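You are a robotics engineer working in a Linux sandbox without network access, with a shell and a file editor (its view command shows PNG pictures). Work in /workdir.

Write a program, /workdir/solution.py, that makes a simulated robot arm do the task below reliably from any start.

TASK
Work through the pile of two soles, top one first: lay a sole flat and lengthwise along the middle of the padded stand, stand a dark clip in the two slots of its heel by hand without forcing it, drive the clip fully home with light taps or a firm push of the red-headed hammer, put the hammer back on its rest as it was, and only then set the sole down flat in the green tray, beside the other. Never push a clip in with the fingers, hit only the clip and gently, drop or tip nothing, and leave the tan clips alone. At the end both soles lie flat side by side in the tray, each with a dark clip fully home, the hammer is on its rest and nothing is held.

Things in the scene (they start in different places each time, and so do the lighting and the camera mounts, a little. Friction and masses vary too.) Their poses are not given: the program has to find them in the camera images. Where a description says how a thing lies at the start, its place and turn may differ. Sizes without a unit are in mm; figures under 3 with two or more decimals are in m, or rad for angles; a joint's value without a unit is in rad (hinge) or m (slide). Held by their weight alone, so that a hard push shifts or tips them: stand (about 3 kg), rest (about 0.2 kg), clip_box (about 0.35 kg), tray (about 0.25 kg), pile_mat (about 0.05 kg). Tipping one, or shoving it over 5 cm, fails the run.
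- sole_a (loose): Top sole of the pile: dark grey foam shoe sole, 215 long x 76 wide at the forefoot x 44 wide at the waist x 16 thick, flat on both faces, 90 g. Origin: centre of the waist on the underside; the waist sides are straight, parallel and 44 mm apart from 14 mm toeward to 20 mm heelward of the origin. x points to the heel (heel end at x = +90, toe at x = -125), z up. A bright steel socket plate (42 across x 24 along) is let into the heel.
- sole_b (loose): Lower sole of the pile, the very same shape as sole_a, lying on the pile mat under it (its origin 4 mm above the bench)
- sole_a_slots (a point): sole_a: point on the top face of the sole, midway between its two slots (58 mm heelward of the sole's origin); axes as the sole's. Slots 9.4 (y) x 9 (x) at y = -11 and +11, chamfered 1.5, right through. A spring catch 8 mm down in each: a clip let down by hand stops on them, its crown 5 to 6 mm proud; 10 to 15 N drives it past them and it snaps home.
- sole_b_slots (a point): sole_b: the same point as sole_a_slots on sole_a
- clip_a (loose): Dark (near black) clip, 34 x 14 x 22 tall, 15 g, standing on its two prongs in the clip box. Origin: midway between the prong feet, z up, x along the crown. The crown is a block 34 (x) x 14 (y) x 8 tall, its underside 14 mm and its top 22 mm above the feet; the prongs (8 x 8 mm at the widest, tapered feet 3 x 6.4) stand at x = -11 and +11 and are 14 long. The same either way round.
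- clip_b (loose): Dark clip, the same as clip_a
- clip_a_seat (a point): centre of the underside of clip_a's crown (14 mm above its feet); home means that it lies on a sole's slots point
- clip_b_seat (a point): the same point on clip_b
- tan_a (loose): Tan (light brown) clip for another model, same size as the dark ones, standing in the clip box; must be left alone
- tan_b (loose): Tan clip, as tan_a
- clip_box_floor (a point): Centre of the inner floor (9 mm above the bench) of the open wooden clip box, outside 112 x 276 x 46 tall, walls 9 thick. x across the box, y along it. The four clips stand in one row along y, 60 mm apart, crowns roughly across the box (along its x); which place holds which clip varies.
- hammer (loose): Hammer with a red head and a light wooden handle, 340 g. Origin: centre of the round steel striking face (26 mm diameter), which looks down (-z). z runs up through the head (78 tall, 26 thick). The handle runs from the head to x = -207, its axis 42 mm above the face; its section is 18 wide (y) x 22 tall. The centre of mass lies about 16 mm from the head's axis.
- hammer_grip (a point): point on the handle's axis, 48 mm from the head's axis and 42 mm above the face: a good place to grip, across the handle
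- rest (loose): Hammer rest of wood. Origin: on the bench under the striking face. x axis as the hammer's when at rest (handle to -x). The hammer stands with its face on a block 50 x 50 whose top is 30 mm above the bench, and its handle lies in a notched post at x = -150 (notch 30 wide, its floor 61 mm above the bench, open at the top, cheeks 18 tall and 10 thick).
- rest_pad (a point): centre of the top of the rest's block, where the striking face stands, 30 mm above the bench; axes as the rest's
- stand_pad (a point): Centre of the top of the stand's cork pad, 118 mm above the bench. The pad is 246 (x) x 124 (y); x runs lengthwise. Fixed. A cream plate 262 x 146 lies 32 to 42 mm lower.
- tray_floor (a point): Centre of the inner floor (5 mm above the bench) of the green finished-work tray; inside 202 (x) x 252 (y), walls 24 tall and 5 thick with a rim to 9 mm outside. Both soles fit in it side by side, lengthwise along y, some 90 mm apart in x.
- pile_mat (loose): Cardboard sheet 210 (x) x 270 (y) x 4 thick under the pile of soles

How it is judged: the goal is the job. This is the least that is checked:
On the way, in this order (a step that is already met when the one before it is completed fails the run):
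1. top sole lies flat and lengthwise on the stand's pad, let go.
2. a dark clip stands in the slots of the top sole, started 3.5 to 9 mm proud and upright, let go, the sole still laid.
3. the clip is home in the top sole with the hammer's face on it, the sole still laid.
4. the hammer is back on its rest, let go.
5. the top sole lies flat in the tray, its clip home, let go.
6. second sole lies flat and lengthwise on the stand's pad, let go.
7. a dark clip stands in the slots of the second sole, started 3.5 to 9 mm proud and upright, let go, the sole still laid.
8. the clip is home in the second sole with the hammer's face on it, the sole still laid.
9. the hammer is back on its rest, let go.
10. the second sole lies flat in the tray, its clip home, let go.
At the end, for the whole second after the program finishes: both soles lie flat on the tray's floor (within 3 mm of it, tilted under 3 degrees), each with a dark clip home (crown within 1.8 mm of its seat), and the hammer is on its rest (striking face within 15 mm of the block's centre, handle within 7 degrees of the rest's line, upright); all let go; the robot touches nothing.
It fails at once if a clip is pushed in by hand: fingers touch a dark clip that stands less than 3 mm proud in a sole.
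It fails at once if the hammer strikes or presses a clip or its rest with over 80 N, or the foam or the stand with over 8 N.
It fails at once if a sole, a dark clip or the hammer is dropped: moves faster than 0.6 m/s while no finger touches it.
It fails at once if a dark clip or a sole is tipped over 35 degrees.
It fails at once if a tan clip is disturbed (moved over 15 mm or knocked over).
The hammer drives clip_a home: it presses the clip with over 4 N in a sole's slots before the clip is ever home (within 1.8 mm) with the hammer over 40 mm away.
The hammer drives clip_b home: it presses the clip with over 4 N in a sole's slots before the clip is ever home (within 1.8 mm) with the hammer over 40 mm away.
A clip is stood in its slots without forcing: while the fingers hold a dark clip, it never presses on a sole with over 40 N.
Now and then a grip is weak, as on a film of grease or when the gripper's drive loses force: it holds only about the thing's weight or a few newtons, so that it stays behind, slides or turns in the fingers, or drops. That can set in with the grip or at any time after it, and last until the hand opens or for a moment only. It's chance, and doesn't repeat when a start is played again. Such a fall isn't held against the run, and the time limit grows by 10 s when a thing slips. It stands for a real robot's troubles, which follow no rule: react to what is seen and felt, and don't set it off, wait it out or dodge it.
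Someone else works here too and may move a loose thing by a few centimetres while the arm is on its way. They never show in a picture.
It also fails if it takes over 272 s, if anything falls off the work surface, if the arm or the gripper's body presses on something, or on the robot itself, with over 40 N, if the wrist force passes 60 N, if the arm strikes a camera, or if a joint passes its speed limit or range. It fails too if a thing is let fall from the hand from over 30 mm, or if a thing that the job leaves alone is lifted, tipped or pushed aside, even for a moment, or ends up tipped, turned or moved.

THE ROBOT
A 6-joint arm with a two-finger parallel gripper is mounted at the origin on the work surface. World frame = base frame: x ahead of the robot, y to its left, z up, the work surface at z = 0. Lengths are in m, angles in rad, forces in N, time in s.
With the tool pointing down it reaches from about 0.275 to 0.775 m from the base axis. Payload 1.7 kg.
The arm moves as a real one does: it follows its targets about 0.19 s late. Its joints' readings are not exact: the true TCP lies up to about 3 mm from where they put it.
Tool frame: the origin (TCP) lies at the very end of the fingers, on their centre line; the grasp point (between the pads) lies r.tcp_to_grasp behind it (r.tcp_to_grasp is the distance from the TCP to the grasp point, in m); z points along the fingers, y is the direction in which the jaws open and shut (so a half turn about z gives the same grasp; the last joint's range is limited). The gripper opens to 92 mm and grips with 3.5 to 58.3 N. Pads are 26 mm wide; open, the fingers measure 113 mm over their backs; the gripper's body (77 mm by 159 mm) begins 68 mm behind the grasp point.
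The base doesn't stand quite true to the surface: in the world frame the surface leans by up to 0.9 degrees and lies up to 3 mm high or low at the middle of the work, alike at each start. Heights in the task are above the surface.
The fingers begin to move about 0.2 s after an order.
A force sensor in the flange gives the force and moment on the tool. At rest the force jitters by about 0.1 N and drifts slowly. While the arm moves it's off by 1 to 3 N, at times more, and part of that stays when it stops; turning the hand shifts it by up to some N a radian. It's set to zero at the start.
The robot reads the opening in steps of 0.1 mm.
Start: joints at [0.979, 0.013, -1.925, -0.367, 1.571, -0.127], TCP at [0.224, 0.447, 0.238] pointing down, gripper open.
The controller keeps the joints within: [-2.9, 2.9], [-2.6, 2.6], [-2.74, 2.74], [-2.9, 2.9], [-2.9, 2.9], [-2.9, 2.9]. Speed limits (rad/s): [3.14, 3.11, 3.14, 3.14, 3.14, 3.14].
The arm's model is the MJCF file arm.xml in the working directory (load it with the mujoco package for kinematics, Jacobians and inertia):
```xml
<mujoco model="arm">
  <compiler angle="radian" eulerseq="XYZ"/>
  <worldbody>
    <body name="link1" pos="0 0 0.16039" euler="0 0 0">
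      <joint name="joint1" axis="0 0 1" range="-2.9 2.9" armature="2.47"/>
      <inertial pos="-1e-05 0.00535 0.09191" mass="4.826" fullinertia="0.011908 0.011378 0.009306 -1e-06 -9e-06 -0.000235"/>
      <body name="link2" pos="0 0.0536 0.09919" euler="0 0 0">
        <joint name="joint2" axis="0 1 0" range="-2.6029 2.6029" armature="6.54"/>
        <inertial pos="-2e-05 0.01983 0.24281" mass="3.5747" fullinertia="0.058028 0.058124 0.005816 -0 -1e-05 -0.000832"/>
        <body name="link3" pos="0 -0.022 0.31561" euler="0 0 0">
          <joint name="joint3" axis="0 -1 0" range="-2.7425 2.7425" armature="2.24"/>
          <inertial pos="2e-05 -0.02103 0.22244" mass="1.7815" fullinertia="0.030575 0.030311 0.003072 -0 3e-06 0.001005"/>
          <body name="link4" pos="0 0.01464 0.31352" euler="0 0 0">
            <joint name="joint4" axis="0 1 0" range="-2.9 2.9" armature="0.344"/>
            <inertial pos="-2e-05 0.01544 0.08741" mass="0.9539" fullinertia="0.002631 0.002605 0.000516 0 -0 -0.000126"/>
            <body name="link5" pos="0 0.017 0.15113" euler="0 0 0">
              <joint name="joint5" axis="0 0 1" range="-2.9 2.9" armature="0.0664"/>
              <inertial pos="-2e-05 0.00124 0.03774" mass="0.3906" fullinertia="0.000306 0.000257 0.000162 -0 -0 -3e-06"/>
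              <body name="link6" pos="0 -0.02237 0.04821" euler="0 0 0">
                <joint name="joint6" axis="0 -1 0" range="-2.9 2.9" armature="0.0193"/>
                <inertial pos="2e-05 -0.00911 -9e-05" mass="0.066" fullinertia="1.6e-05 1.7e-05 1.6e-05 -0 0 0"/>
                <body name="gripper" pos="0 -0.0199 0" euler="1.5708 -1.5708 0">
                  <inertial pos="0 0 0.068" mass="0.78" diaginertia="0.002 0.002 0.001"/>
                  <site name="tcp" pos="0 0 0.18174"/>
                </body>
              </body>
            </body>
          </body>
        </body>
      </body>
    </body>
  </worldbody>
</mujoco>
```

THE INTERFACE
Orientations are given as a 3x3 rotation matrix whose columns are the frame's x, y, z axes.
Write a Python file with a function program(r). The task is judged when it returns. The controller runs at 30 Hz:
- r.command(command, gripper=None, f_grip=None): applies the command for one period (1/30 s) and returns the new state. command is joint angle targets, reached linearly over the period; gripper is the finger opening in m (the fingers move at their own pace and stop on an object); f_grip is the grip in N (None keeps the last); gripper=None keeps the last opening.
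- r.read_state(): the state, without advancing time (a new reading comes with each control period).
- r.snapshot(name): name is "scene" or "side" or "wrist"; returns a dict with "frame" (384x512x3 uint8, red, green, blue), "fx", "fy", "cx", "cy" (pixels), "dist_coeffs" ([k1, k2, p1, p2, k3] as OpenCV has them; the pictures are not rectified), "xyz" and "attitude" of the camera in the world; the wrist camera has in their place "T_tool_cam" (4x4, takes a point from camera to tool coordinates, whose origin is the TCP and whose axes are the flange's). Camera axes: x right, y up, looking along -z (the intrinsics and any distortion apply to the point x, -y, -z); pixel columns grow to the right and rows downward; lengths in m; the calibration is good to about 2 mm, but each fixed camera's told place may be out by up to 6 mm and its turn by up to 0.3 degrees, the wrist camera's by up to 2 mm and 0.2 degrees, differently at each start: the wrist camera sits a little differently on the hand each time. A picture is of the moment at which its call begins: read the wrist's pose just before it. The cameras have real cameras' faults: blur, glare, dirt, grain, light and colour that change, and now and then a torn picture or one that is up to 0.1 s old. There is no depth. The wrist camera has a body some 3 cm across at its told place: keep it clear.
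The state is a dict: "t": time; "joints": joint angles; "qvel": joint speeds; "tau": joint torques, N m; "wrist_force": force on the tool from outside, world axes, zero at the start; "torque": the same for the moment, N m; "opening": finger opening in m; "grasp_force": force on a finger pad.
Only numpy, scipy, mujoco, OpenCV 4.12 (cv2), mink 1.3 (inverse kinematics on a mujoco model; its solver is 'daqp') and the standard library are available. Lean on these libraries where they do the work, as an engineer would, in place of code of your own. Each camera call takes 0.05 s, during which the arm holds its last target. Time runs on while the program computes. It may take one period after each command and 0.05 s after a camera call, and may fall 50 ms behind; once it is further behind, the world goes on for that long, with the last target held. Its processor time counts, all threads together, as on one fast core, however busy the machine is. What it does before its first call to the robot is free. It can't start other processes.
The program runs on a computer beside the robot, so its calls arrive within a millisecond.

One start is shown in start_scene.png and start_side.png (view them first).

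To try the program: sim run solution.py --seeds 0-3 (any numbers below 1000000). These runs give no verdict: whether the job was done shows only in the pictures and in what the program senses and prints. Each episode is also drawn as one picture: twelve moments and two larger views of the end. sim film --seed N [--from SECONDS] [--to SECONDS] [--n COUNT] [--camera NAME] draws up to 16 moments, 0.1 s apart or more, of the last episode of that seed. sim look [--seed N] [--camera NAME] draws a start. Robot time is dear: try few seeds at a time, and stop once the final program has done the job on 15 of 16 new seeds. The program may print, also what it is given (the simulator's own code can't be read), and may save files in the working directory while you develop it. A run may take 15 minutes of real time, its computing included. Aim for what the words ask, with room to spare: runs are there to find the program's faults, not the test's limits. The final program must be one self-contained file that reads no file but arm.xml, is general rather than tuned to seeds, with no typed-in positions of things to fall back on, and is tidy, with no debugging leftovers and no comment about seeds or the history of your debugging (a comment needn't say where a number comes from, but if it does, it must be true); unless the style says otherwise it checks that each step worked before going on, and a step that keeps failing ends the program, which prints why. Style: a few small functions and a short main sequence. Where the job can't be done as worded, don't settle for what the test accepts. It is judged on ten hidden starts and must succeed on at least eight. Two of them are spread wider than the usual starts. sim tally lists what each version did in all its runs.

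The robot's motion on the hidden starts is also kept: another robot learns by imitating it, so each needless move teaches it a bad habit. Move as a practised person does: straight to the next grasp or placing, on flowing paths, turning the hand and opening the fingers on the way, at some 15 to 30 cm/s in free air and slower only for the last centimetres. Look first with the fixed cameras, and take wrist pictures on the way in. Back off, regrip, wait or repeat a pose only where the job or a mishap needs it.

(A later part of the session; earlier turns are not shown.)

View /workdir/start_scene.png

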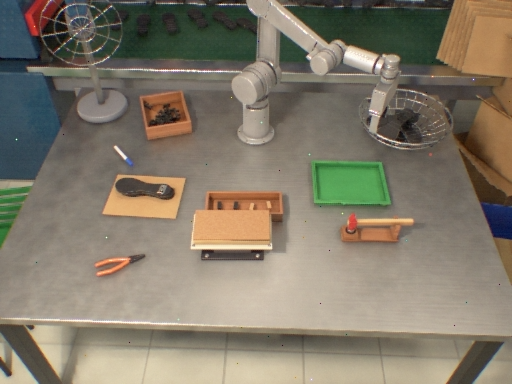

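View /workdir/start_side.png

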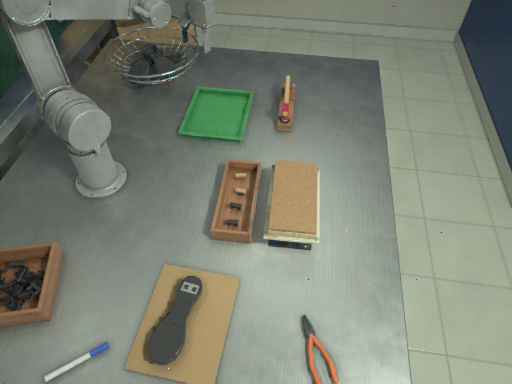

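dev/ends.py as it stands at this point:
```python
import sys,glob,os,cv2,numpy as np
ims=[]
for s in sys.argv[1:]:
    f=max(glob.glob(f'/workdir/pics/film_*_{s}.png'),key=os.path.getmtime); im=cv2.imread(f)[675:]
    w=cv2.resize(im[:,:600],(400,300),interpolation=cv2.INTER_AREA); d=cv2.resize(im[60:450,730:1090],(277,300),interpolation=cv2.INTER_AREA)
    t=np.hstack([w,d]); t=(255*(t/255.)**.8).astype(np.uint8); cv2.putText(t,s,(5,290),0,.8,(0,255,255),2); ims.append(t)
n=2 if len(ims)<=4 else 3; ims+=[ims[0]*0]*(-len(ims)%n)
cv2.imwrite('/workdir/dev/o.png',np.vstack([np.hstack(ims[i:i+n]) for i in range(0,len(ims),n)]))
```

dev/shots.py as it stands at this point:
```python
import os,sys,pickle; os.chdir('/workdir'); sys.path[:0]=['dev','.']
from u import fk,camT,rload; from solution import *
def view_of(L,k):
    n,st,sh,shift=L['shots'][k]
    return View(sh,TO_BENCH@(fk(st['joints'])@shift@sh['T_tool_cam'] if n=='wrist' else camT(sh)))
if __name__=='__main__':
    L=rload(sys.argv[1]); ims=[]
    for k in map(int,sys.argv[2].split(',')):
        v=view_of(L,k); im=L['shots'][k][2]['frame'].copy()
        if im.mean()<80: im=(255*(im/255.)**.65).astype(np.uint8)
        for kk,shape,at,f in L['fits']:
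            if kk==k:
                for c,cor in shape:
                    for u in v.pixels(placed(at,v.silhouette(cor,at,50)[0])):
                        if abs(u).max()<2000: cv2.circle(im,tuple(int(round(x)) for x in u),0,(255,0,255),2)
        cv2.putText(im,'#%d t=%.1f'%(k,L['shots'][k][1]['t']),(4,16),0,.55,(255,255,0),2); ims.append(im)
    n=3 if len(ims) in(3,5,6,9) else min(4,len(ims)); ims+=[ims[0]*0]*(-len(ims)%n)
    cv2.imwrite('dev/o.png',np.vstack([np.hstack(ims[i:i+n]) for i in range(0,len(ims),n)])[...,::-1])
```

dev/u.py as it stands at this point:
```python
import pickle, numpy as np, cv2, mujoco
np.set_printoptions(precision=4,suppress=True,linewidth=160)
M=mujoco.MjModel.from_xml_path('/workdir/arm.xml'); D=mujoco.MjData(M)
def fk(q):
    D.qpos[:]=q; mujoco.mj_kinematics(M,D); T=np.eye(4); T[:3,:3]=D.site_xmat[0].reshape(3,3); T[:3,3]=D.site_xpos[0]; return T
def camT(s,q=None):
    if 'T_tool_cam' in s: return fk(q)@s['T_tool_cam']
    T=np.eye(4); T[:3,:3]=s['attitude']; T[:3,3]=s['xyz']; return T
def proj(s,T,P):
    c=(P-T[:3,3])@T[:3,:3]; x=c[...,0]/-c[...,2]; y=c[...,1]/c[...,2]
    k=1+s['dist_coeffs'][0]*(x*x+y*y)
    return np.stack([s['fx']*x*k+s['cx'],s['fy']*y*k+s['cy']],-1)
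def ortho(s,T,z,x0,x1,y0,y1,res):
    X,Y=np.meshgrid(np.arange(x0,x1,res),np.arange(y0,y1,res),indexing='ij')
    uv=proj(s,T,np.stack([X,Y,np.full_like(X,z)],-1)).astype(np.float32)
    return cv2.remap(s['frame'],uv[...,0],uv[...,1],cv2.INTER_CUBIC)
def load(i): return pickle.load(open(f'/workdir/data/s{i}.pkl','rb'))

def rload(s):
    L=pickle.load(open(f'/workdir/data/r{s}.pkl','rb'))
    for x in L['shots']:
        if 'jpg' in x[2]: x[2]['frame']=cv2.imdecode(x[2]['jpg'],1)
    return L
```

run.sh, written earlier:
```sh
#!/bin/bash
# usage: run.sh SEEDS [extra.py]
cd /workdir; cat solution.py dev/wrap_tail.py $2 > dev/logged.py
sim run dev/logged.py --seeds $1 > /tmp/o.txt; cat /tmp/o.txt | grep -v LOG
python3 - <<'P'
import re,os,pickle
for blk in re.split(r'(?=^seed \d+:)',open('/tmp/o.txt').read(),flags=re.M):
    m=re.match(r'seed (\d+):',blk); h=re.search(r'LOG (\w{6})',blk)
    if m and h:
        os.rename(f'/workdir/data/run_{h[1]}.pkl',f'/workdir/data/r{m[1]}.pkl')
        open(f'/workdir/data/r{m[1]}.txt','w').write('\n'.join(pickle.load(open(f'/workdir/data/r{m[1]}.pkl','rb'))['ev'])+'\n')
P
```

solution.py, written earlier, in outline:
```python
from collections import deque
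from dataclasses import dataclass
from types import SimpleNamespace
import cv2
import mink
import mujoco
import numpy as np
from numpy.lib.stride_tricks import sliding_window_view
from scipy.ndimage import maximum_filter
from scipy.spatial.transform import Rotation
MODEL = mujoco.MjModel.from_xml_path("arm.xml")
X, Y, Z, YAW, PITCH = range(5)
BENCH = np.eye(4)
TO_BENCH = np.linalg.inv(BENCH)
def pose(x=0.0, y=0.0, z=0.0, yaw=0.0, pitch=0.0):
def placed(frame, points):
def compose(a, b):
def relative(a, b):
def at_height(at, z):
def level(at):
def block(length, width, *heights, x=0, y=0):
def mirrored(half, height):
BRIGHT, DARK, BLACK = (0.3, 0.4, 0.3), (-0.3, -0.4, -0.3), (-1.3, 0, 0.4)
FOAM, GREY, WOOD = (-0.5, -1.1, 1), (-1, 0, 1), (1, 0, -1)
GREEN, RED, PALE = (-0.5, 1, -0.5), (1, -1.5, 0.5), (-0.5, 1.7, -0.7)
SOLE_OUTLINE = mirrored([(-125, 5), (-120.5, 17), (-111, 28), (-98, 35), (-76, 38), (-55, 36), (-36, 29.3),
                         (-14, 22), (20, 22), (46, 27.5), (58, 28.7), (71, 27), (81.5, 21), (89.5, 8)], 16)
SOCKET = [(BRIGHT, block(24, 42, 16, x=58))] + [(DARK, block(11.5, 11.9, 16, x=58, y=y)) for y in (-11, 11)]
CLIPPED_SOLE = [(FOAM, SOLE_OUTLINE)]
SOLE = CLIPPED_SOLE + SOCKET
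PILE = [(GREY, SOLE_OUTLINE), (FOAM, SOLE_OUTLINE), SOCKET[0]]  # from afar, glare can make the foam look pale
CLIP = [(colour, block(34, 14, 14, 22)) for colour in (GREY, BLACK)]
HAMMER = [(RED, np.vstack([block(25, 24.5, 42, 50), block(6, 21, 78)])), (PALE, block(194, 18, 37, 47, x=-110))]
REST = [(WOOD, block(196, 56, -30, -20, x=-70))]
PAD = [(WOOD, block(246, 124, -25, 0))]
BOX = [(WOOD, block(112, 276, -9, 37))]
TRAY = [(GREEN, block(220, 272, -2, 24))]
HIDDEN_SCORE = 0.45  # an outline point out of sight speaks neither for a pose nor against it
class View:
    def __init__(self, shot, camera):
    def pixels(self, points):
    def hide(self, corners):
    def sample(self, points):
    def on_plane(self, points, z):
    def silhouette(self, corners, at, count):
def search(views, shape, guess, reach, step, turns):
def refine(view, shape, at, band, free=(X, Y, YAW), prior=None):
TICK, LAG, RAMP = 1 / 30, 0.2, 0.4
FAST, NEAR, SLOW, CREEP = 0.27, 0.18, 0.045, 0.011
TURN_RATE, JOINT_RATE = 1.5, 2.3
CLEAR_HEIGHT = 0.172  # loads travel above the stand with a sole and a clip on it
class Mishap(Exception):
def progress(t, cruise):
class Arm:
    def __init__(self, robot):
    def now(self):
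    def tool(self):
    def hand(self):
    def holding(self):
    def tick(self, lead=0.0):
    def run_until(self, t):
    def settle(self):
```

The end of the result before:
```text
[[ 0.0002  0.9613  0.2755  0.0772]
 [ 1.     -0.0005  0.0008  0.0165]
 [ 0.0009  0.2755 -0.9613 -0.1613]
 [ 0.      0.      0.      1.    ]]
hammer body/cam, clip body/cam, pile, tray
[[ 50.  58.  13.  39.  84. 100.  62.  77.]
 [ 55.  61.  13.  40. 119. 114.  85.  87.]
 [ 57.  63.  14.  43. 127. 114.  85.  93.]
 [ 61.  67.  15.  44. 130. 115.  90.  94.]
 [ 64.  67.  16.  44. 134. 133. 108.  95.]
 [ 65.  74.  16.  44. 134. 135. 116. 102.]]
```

```bash
cd /workdir && python3 -m pyflakes solution.py 2>&1 | head; awk 'length>120' solution.py; python3 - <<'E'
import re,collections
s=open('solution.py').read()
c=collections.Counter(re.findall(r'[A-Za-z_]\w*',s))
defs=set(re.findall(r'^\s*(?:def|class) (\w+)',s,re.M))|{w for w in c if w.isupper()}
print([d for d in defs if c[d]<2])
E
wc -l solution.py; md5sum solution.py; sim run solution.py --seeds 200-203; python3 dev/ends.py 200 201 202 203
```

View /workdir/dev/o.png

```text
['SE3', 'BORDER_REPLICATE', 'INTER_NEAREST', 'D', 'program', 'LUT', 'INTER_LINEAR']
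707 solution.py
71a9af025f5e74c623511687180ee343  solution.py
seed 200: ran (75.84 s, 0.19 s of it while the program computed)
  peaks (forces smoothed over 0.04 s; joint_speed as a share of its limit): {'wrist_N': 22.67, 'joint_speed': 0.63}
seed 201: ran (76.84 s, 0.19 s of it while the program computed)
  peaks (forces smoothed over 0.04 s; joint_speed as a share of its limit): {'wrist_N': 21.81, 'joint_speed': 0.64}
seed 202: ran (77.43 s, 0.22 s of it while the program computed)
  peaks (forces smoothed over 0.04 s; joint_speed as a share of its limit): {'wrist_N': 20.32, 'joint_speed': 0.62}
seed 203: ran (79.71 s, 0.26 s of it while the program computed)
  peaks (forces smoothed over 0.04 s; joint_speed as a share of its limit): {'wrist_N': 21.81, 'joint_speed': 0.67}; upsets: ['stand was moved 23 mm at 8.2 s']
seed 200 drawn, picture: /workdir/pics/film_75_200.png
seed 201 drawn, picture: /workdir/pics/film_75_201.png
seed 202 drawn, picture: /workdir/pics/film_75_202.png
seed 203 drawn, picture: /workdir/pics/film_75_203.png
4 run
```

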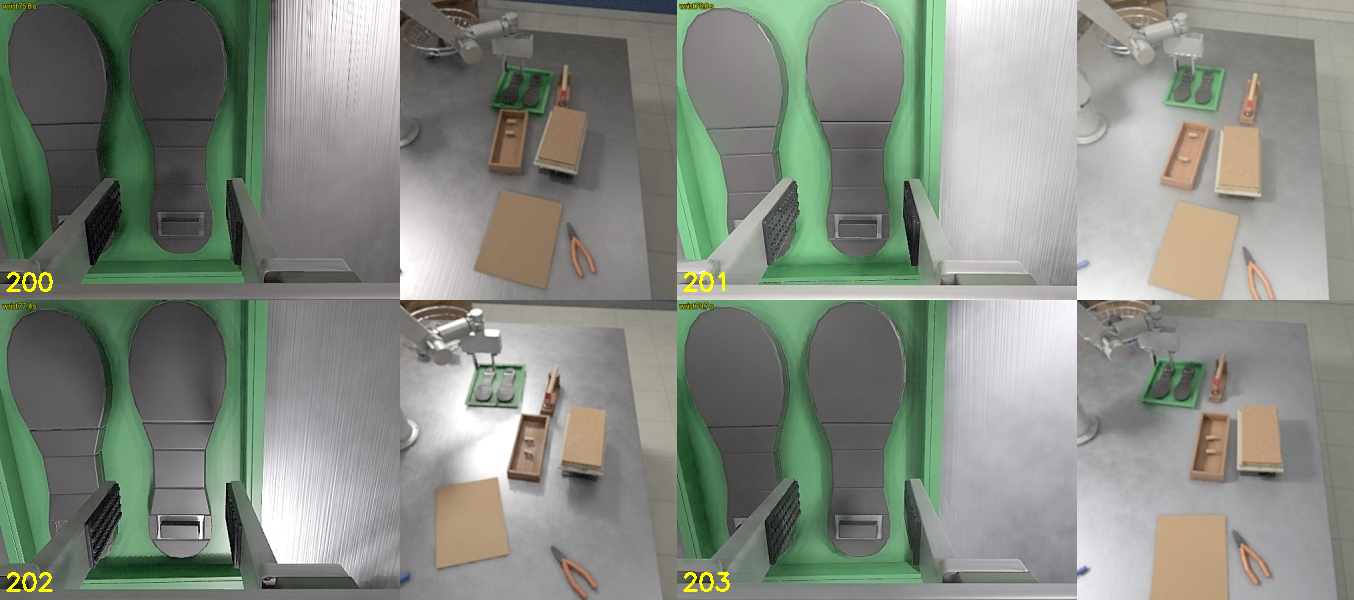

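```bash
cd /workdir && sim run solution.py --seeds 204-207; python3 dev/ends.py 204 205 206 207
```

View /workdir/dev/o.png

```text
seed 204: ran (77.42 s, 0.18 s of it while the program computed)
  peaks (forces smoothed over 0.04 s; joint_speed as a share of its limit): {'wrist_N': 21.05, 'joint_speed': 0.61}
seed 205: ran (73.72 s, 0.18 s of it while the program computed)
  peaks (forces smoothed over 0.04 s; joint_speed as a share of its limit): {'wrist_N': 21.77, 'joint_speed': 0.64}; upsets: ['stand was moved 21 mm at 7.3 s']
seed 206: ran (78.98 s, 0.17 s of it while the program computed)
  peaks (forces smoothed over 0.04 s; joint_speed as a share of its limit): {'wrist_N': 21.36, 'joint_speed': 0.63}; upsets: ['stand was moved 22 mm at 7.9 s']
seed 207: ran (78.39 s, 0.42 s of it while the program computed)
  peaks (forces smoothed over 0.04 s; joint_speed as a share of its limit): {'wrist_N': 21.73, 'joint_speed': 0.64}; upsets: ['stand was moved 16 mm at 7.5 s']
seed 204 drawn, picture: /workdir/pics/film_79_204.png
seed 205 drawn, picture: /workdir/pics/film_79_205.png
seed 206 drawn, picture: /workdir/pics/film_79_206.png
seed 207 drawn, picture: /workdir/pics/film_79_207.png
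4 run
```

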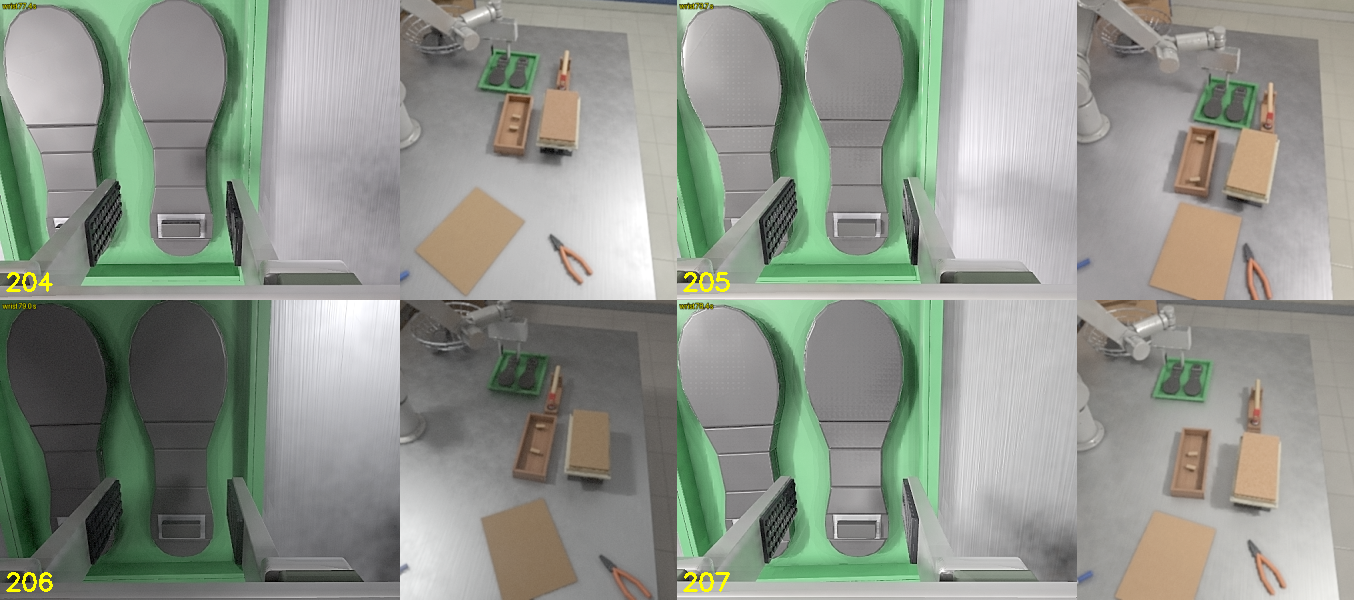

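```bash
cd /workdir && sim film --seed 206 --from 7 --to 36 --n 16 --camera scene; sim run solution.py --seeds 208-211; python3 dev/ends.py 208 209 210 211; ls -t pics | head -6
```

View /workdir/dev/o.png

```text
picture: /workdir/pics/part_3_206.png
seed 208: ran (75.35 s, 0.43 s of it while the program computed)
  peaks (forces smoothed over 0.04 s; joint_speed as a share of its limit): {'wrist_N': 22.96, 'joint_speed': 0.62}
seed 209: ran (73.56 s, 0.11 s of it while the program computed)
  peaks (forces smoothed over 0.04 s; joint_speed as a share of its limit): {'wrist_N': 21.23, 'joint_speed': 0.63}
seed 210: ran (75.85 s, 0.18 s of it while the program computed)
  peaks (forces smoothed over 0.04 s; joint_speed as a share of its limit): {'wrist_N': 21.23, 'joint_speed': 0.6}; upsets: ['stand was moved 23 mm at 5.7 s']
seed 211: ran (76.74 s, 0.14 s of it while the program computed)
  peaks (forces smoothed over 0.04 s; joint_speed as a share of its limit): {'wrist_N': 21.29, 'joint_speed': 0.61}; upsets: ['stand was moved 22 mm at 7.6 s']
seed 208 drawn, picture: /workdir/pics/film_83_208.png
seed 209 drawn, picture: /workdir/pics/film_83_209.png
seed 210 drawn, picture: /workdir/pics/film_83_210.png
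seed 211 drawn, picture: /workdir/pics/film_83_211.png
4 run
film_83_211.png
film_83_210.png
film_83_209.png
film_83_208.png
part_3_206.png
film_79_207.png
```

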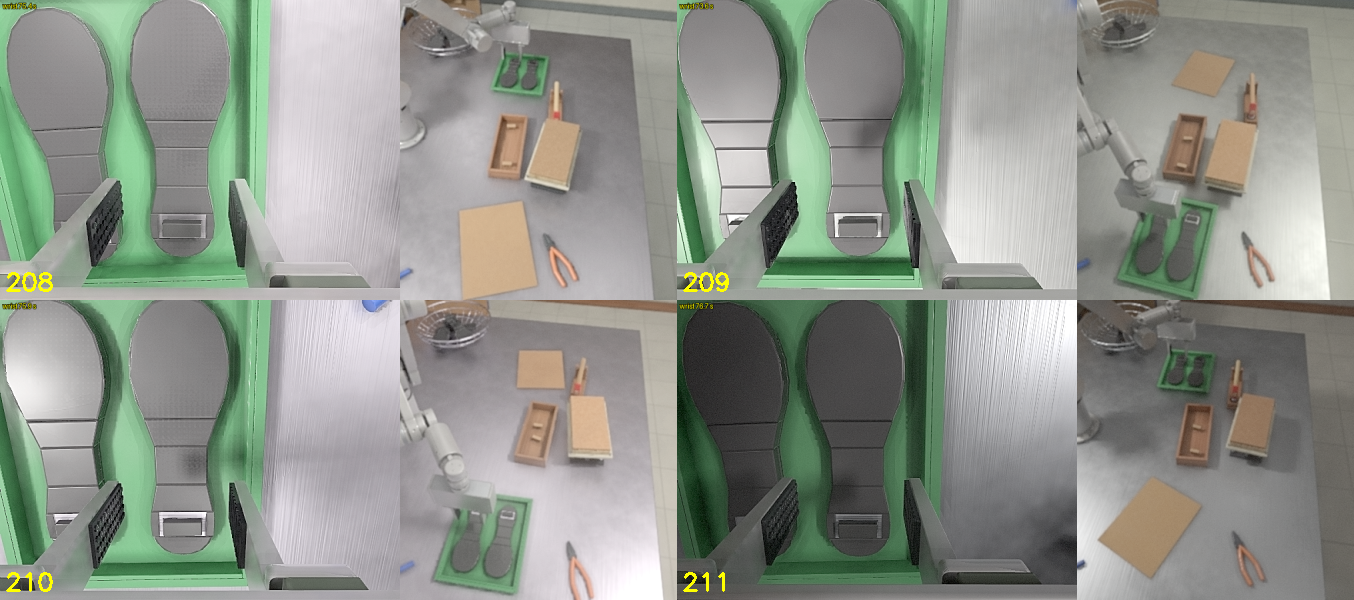

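View /workdir/pics/part_3_206.png

```bash
cd /workdir && for s in 203 205 206 207 210 211; do sim film --seed $s --from 13 --to 13.1 --n 1 --camera side; done
```

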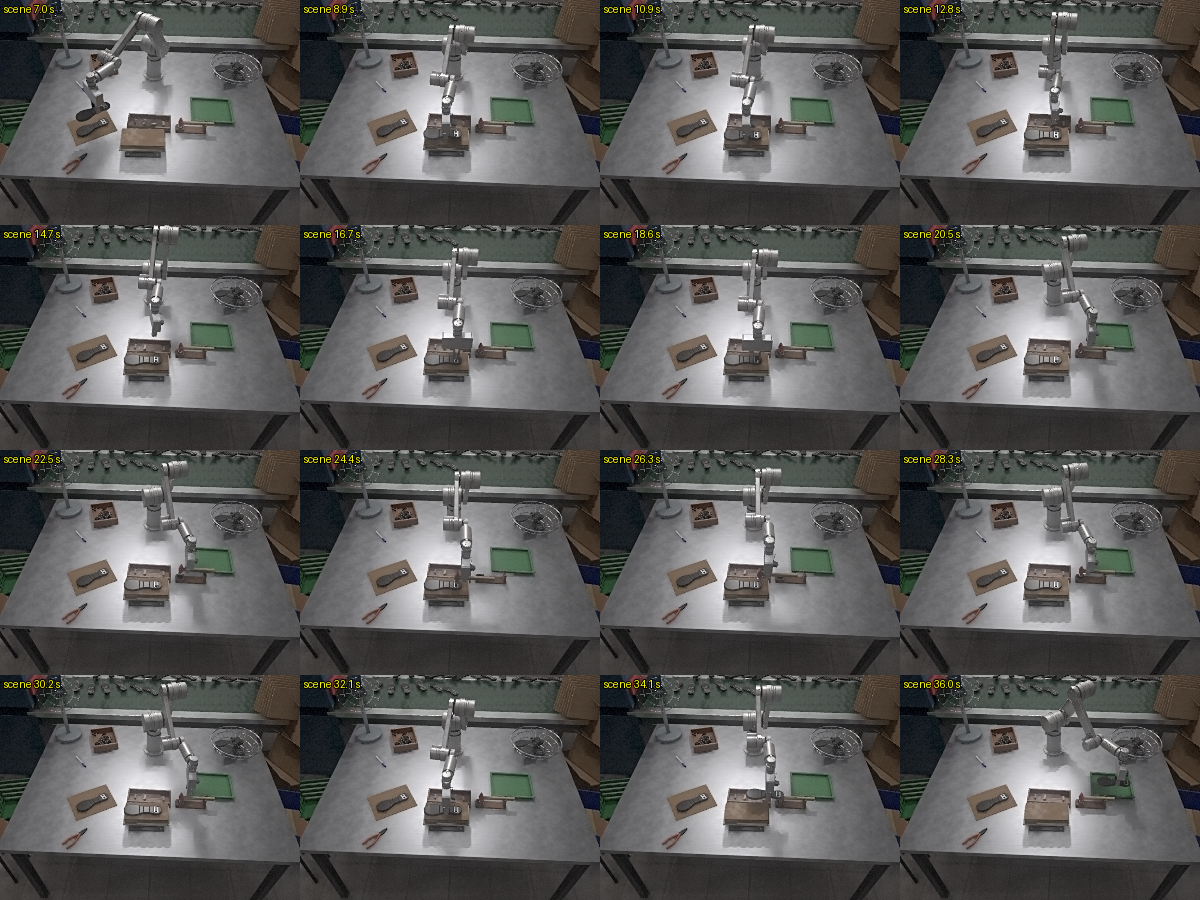

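```text
picture: /workdir/pics/part_4_203.png
picture: /workdir/pics/part_5_205.png
picture: /workdir/pics/part_6_206.png
picture: /workdir/pics/part_7_207.png
picture: /workdir/pics/part_8_210.png
picture: /workdir/pics/part_9_211.png
```

```bash
cd /workdir && python3 - <<'E'
import cv2,numpy as np
ims=[cv2.imread(f'pics/part_{k}_{s}.png') for k,s in zip(range(4,10),(203,205,206,207,210,211))]; print(ims[0].shape)
h,w=ims[0].shape[:2]; w=min(w,h*4//3)
ims=[cv2.resize((255*(i[int(h*.2):int(h*.7),int(w*.42):int(w*.8)]/255.)**.7).astype(np.uint8),(456,450),interpolation=cv2.INTER_CUBIC) for i in ims]
cv2.imwrite('dev/o.png',np.vstack([np.hstack(ims[:3]),np.hstack(ims[3:])]))
E
```

View /workdir/dev/o.png

```text
(450, 1200, 3)
```

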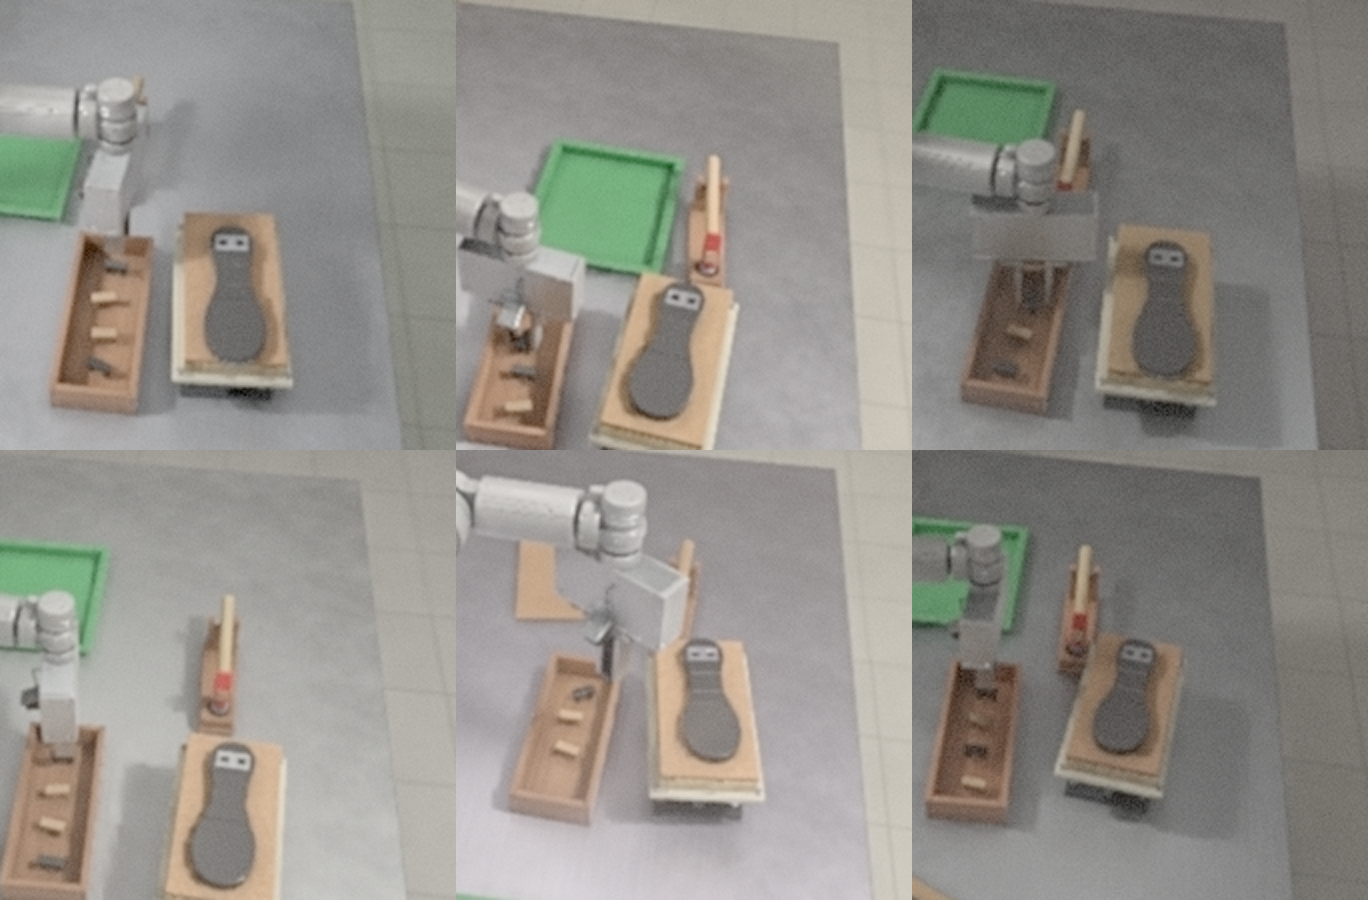

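```bash
cd /workdir && export OMP_NUM_THREADS=1 OPENBLAS_NUM_THREADS=1; cat > dev/short.py <<'E'

def stand_clip(arm, clip, sole):
    arm.go(arm.goal + pose(z=.06), NEAR); arm.settle(); arm.look(); arm.look('scene'); arm.look('side'); raise SystemExit
_p2 = program
def program(r):
    try: _p2(r)
    except SystemExit: pass
E
dev/run.sh 203,206 dev/short.py; for s in 203 206; do grep -E "pad|check" data/r$s.txt; done
```

```text
seed 203: ran (12.81 s, 0.16 s of it while the program computed)
  peaks (forces smoothed over 0.04 s; joint_speed as a share of its limit): {'wrist_N': 8.26, 'joint_speed': 0.3}; upsets: ['stand was moved 23 mm at 8.1 s']
  printed:
seed 206: ran (12.57 s, 0.14 s of it while the program computed)
  peaks (forces smoothed over 0.04 s; joint_speed as a share of its limit): {'wrist_N': 5.17, 'joint_speed': 0.32}; upsets: ['stand was moved 22 mm at 7.8 s']
  printed:
seed 203 drawn, picture: /workdir/pics/film_85_203.png
seed 206 drawn, picture: /workdir/pics/film_85_206.png
2 run
  5.91 > carry pad(704.6 -42.8 118.0 y93.5 p0.0)
  8.29    #18 sight pad (693.1 -43.5 118.0 y93.4 p0.0) s0.94 f0.58 ok  hand (690.4 -57.8 178.7 y94.1 p0.0)
  8.44    #19 sight pad (693.6 -43.5 118.0 y94.0 p0.0) s0.90 f0.48 ok  hand (699.7 -34.5 171.0 y93.6 p0.0)
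  8.59    #20 sight pad (693.4 -43.5 118.0 y93.8 p0.0) s0.84 f0.48 ok  hand (702.8 -26.3 159.2 y93.5 p0.0)
 10.41 check top sole #21 f0.93 moved 0.9
  5.78 > carry pad(714.2 -43.6 118.0 y92.2 p0.0)
  7.84    #16 sight pad (703.7 -44.2 118.0 y91.9 p0.0) s0.57 f0.43 ok  hand (682.9 -94.4 179.6 y-80.0 p0.0)
  7.99    #17 sight pad (709.8 -34.1 118.0 y89.6 p0.0) s0.84 f0.50 ok  hand (699.4 -59.8 178.8 y-84.2 p0.0)
  8.14    #18 sight pad (705.5 -23.2 118.0 y92.1 p0.0) s0.76 f0.57 ok  hand (709.9 -36.6 171.6 y-86.8 p0.0)
  8.29    #19 sight pad (707.4 -26.0 118.0 y91.1 p0.0) s0.90 f0.71 ok  hand (712.9 -28.6 160.4 y-87.8 p0.0)
 10.18 check top sole #20 f0.58 moved 0.6
```

```bash
cd /workdir && export OMP_NUM_THREADS=1 OPENBLAS_NUM_THREADS=1; python3 dev/shots.py 203 18,19,20,21,22; cp dev/o.png dev/o2.png; python3 dev/shots.py 206 16,17,18,19,20,21; python3 -c "
import cv2,numpy as np
cv2.imwrite('dev/o.png',np.vstack([cv2.imread('dev/o2.png'),cv2.imread('dev/o.png')]))"; tail -5 data/r206.txt; grep -n "pick\|carry" data/r206.txt
```

View /workdir/dev/o.png

```text
  8.29    #19 held (2.0 -0.0 -4.5 y180.0 p0.0) f0.83 shift -0.2
  8.29    #19 sight pad (707.4 -26.0 118.0 y91.1 p0.0) s0.90 f0.71 ok  hand (712.9 -28.6 160.4 y-87.8 p0.0)
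  9.91 lower to 117.5 -> True at (706.0 -5.2 121.8 y-88.4 p0.0) F 5.5
  9.91 > release 
 10.18 check top sole #20 f0.58 moved 0.6
1:  0.29 > pick top sole(556.1 -365.7 20.0 y133.7 p0.0)
9:  5.78 > carry pad(714.2 -43.6 118.0 y92.2 p0.0)
```

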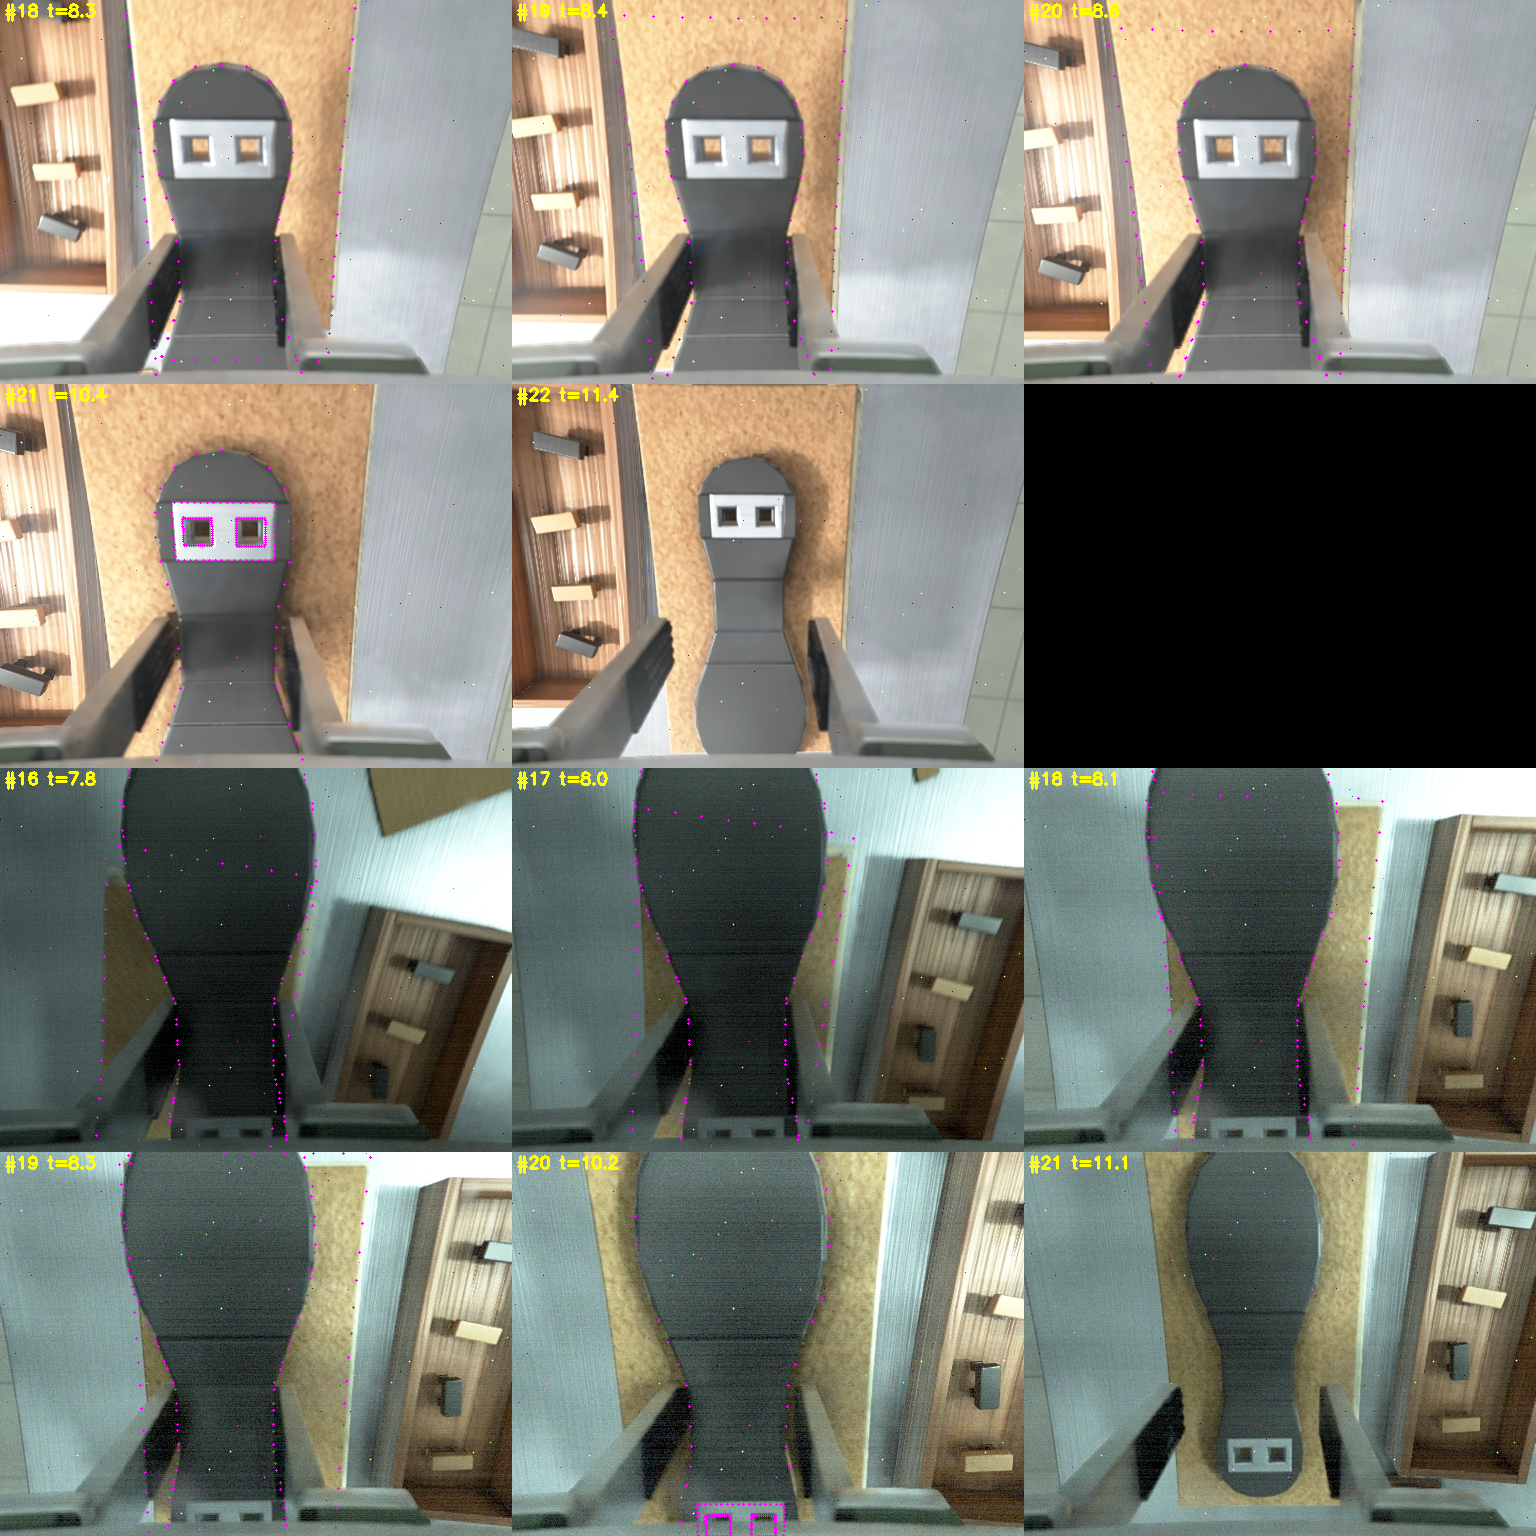

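```bash
cd /workdir && export OMP_NUM_THREADS=1 OPENBLAS_NUM_THREADS=1; cat > dev/t16.py <<'E'
import os,time,pickle,sys; os.chdir('/workdir'); sys.path[:0]=['dev','.']
from u import load,camT,rload; from solution import *; import solution as S
rng=np.random.default_rng(0); R={c:[] for c in('scene','side')}; t0=0
for i in list(range(14))+list(range(100,130)):
    d=load(i); V={c:View(d[c],TO_BENCH@camT(d[c])) for c in R}; p=find(list(V.values()),'pad',PAD,.118,180)
    for c in R:
        a=rng.uniform(0,7); t=time.process_time()
        rough,sc=search([V[c]],PAD,p+pose(.025*np.cos(a),.025*np.sin(a)),.05,.005,np.radians([-4,0,4])); at,f=refine(V[c],PAD,rough,.008); t0+=time.process_time()-t
        R[c].append([*relative(p,at)[:2]*1e3,sc,f])
for c in R: r=np.array(R[c]); print(c,'mean',r.mean(0).round(2),'sd',r.std(0).round(2),'min',r.min(0).round(2),'max',r.max(0).round(2))
print(t0/88)
for s in(203,206):
    L=rload(s)
    for n,st,sh,_ in L['shots']:
        if n!='wrist':
            v=View(sh,TO_BENCH@camT(sh)); rough,sc=search([v],PAD,pose(.71,-.043,.118,1.62),.05,.005,np.radians([-4,0,4])); at,f=refine(v,PAD,rough,.008); print(s,n,round(st['t'],1),(at[:2]*1e3).round(1),round(sc,2),round(f,2))
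E
python3 dev/t16.py
```

```text
scene mean [ 1.72 -1.03  0.59  0.55] sd [ 5.75 20.15  0.08  0.1 ] min [-10.45 -36.45   0.39   0.21] max [12.94 81.19  0.79  0.73]
side mean [-3.2   0.86  0.85  0.78] sd [5.19 2.54 0.05 0.05] min [-16.88  -5.76   0.68   0.59] max [5.67 7.3  0.92 0.84]
0.011642417659090921
203 scene 0.0 [703.  -45.9] 0.6 0.45
203 side 0.1 [706.6 -42.3] 0.92 0.85
203 scene 0.3 [702.1 -45.9] 0.62 0.46
203 side 0.3 [706.2 -42.3] 0.92 0.85
203 scene 11.4 [686.9 -25.2] 0.61 0.43
203 side 11.5 [695.4 -23. ] 0.83 0.75
206 scene 0.0 [702.9 -38.8] 0.77 0.74
206 side 0.1 [716.4 -45.4] 0.88 0.83
206 scene 0.2 [702.3 -38.7] 0.79 0.77
206 side 0.3 [716.7 -45.4] 0.88 0.83
206 scene 11.2 [701.8 -17.8] 0.74 0.63
206 side 11.2 [707.1 -25. ] 0.81 0.77
```

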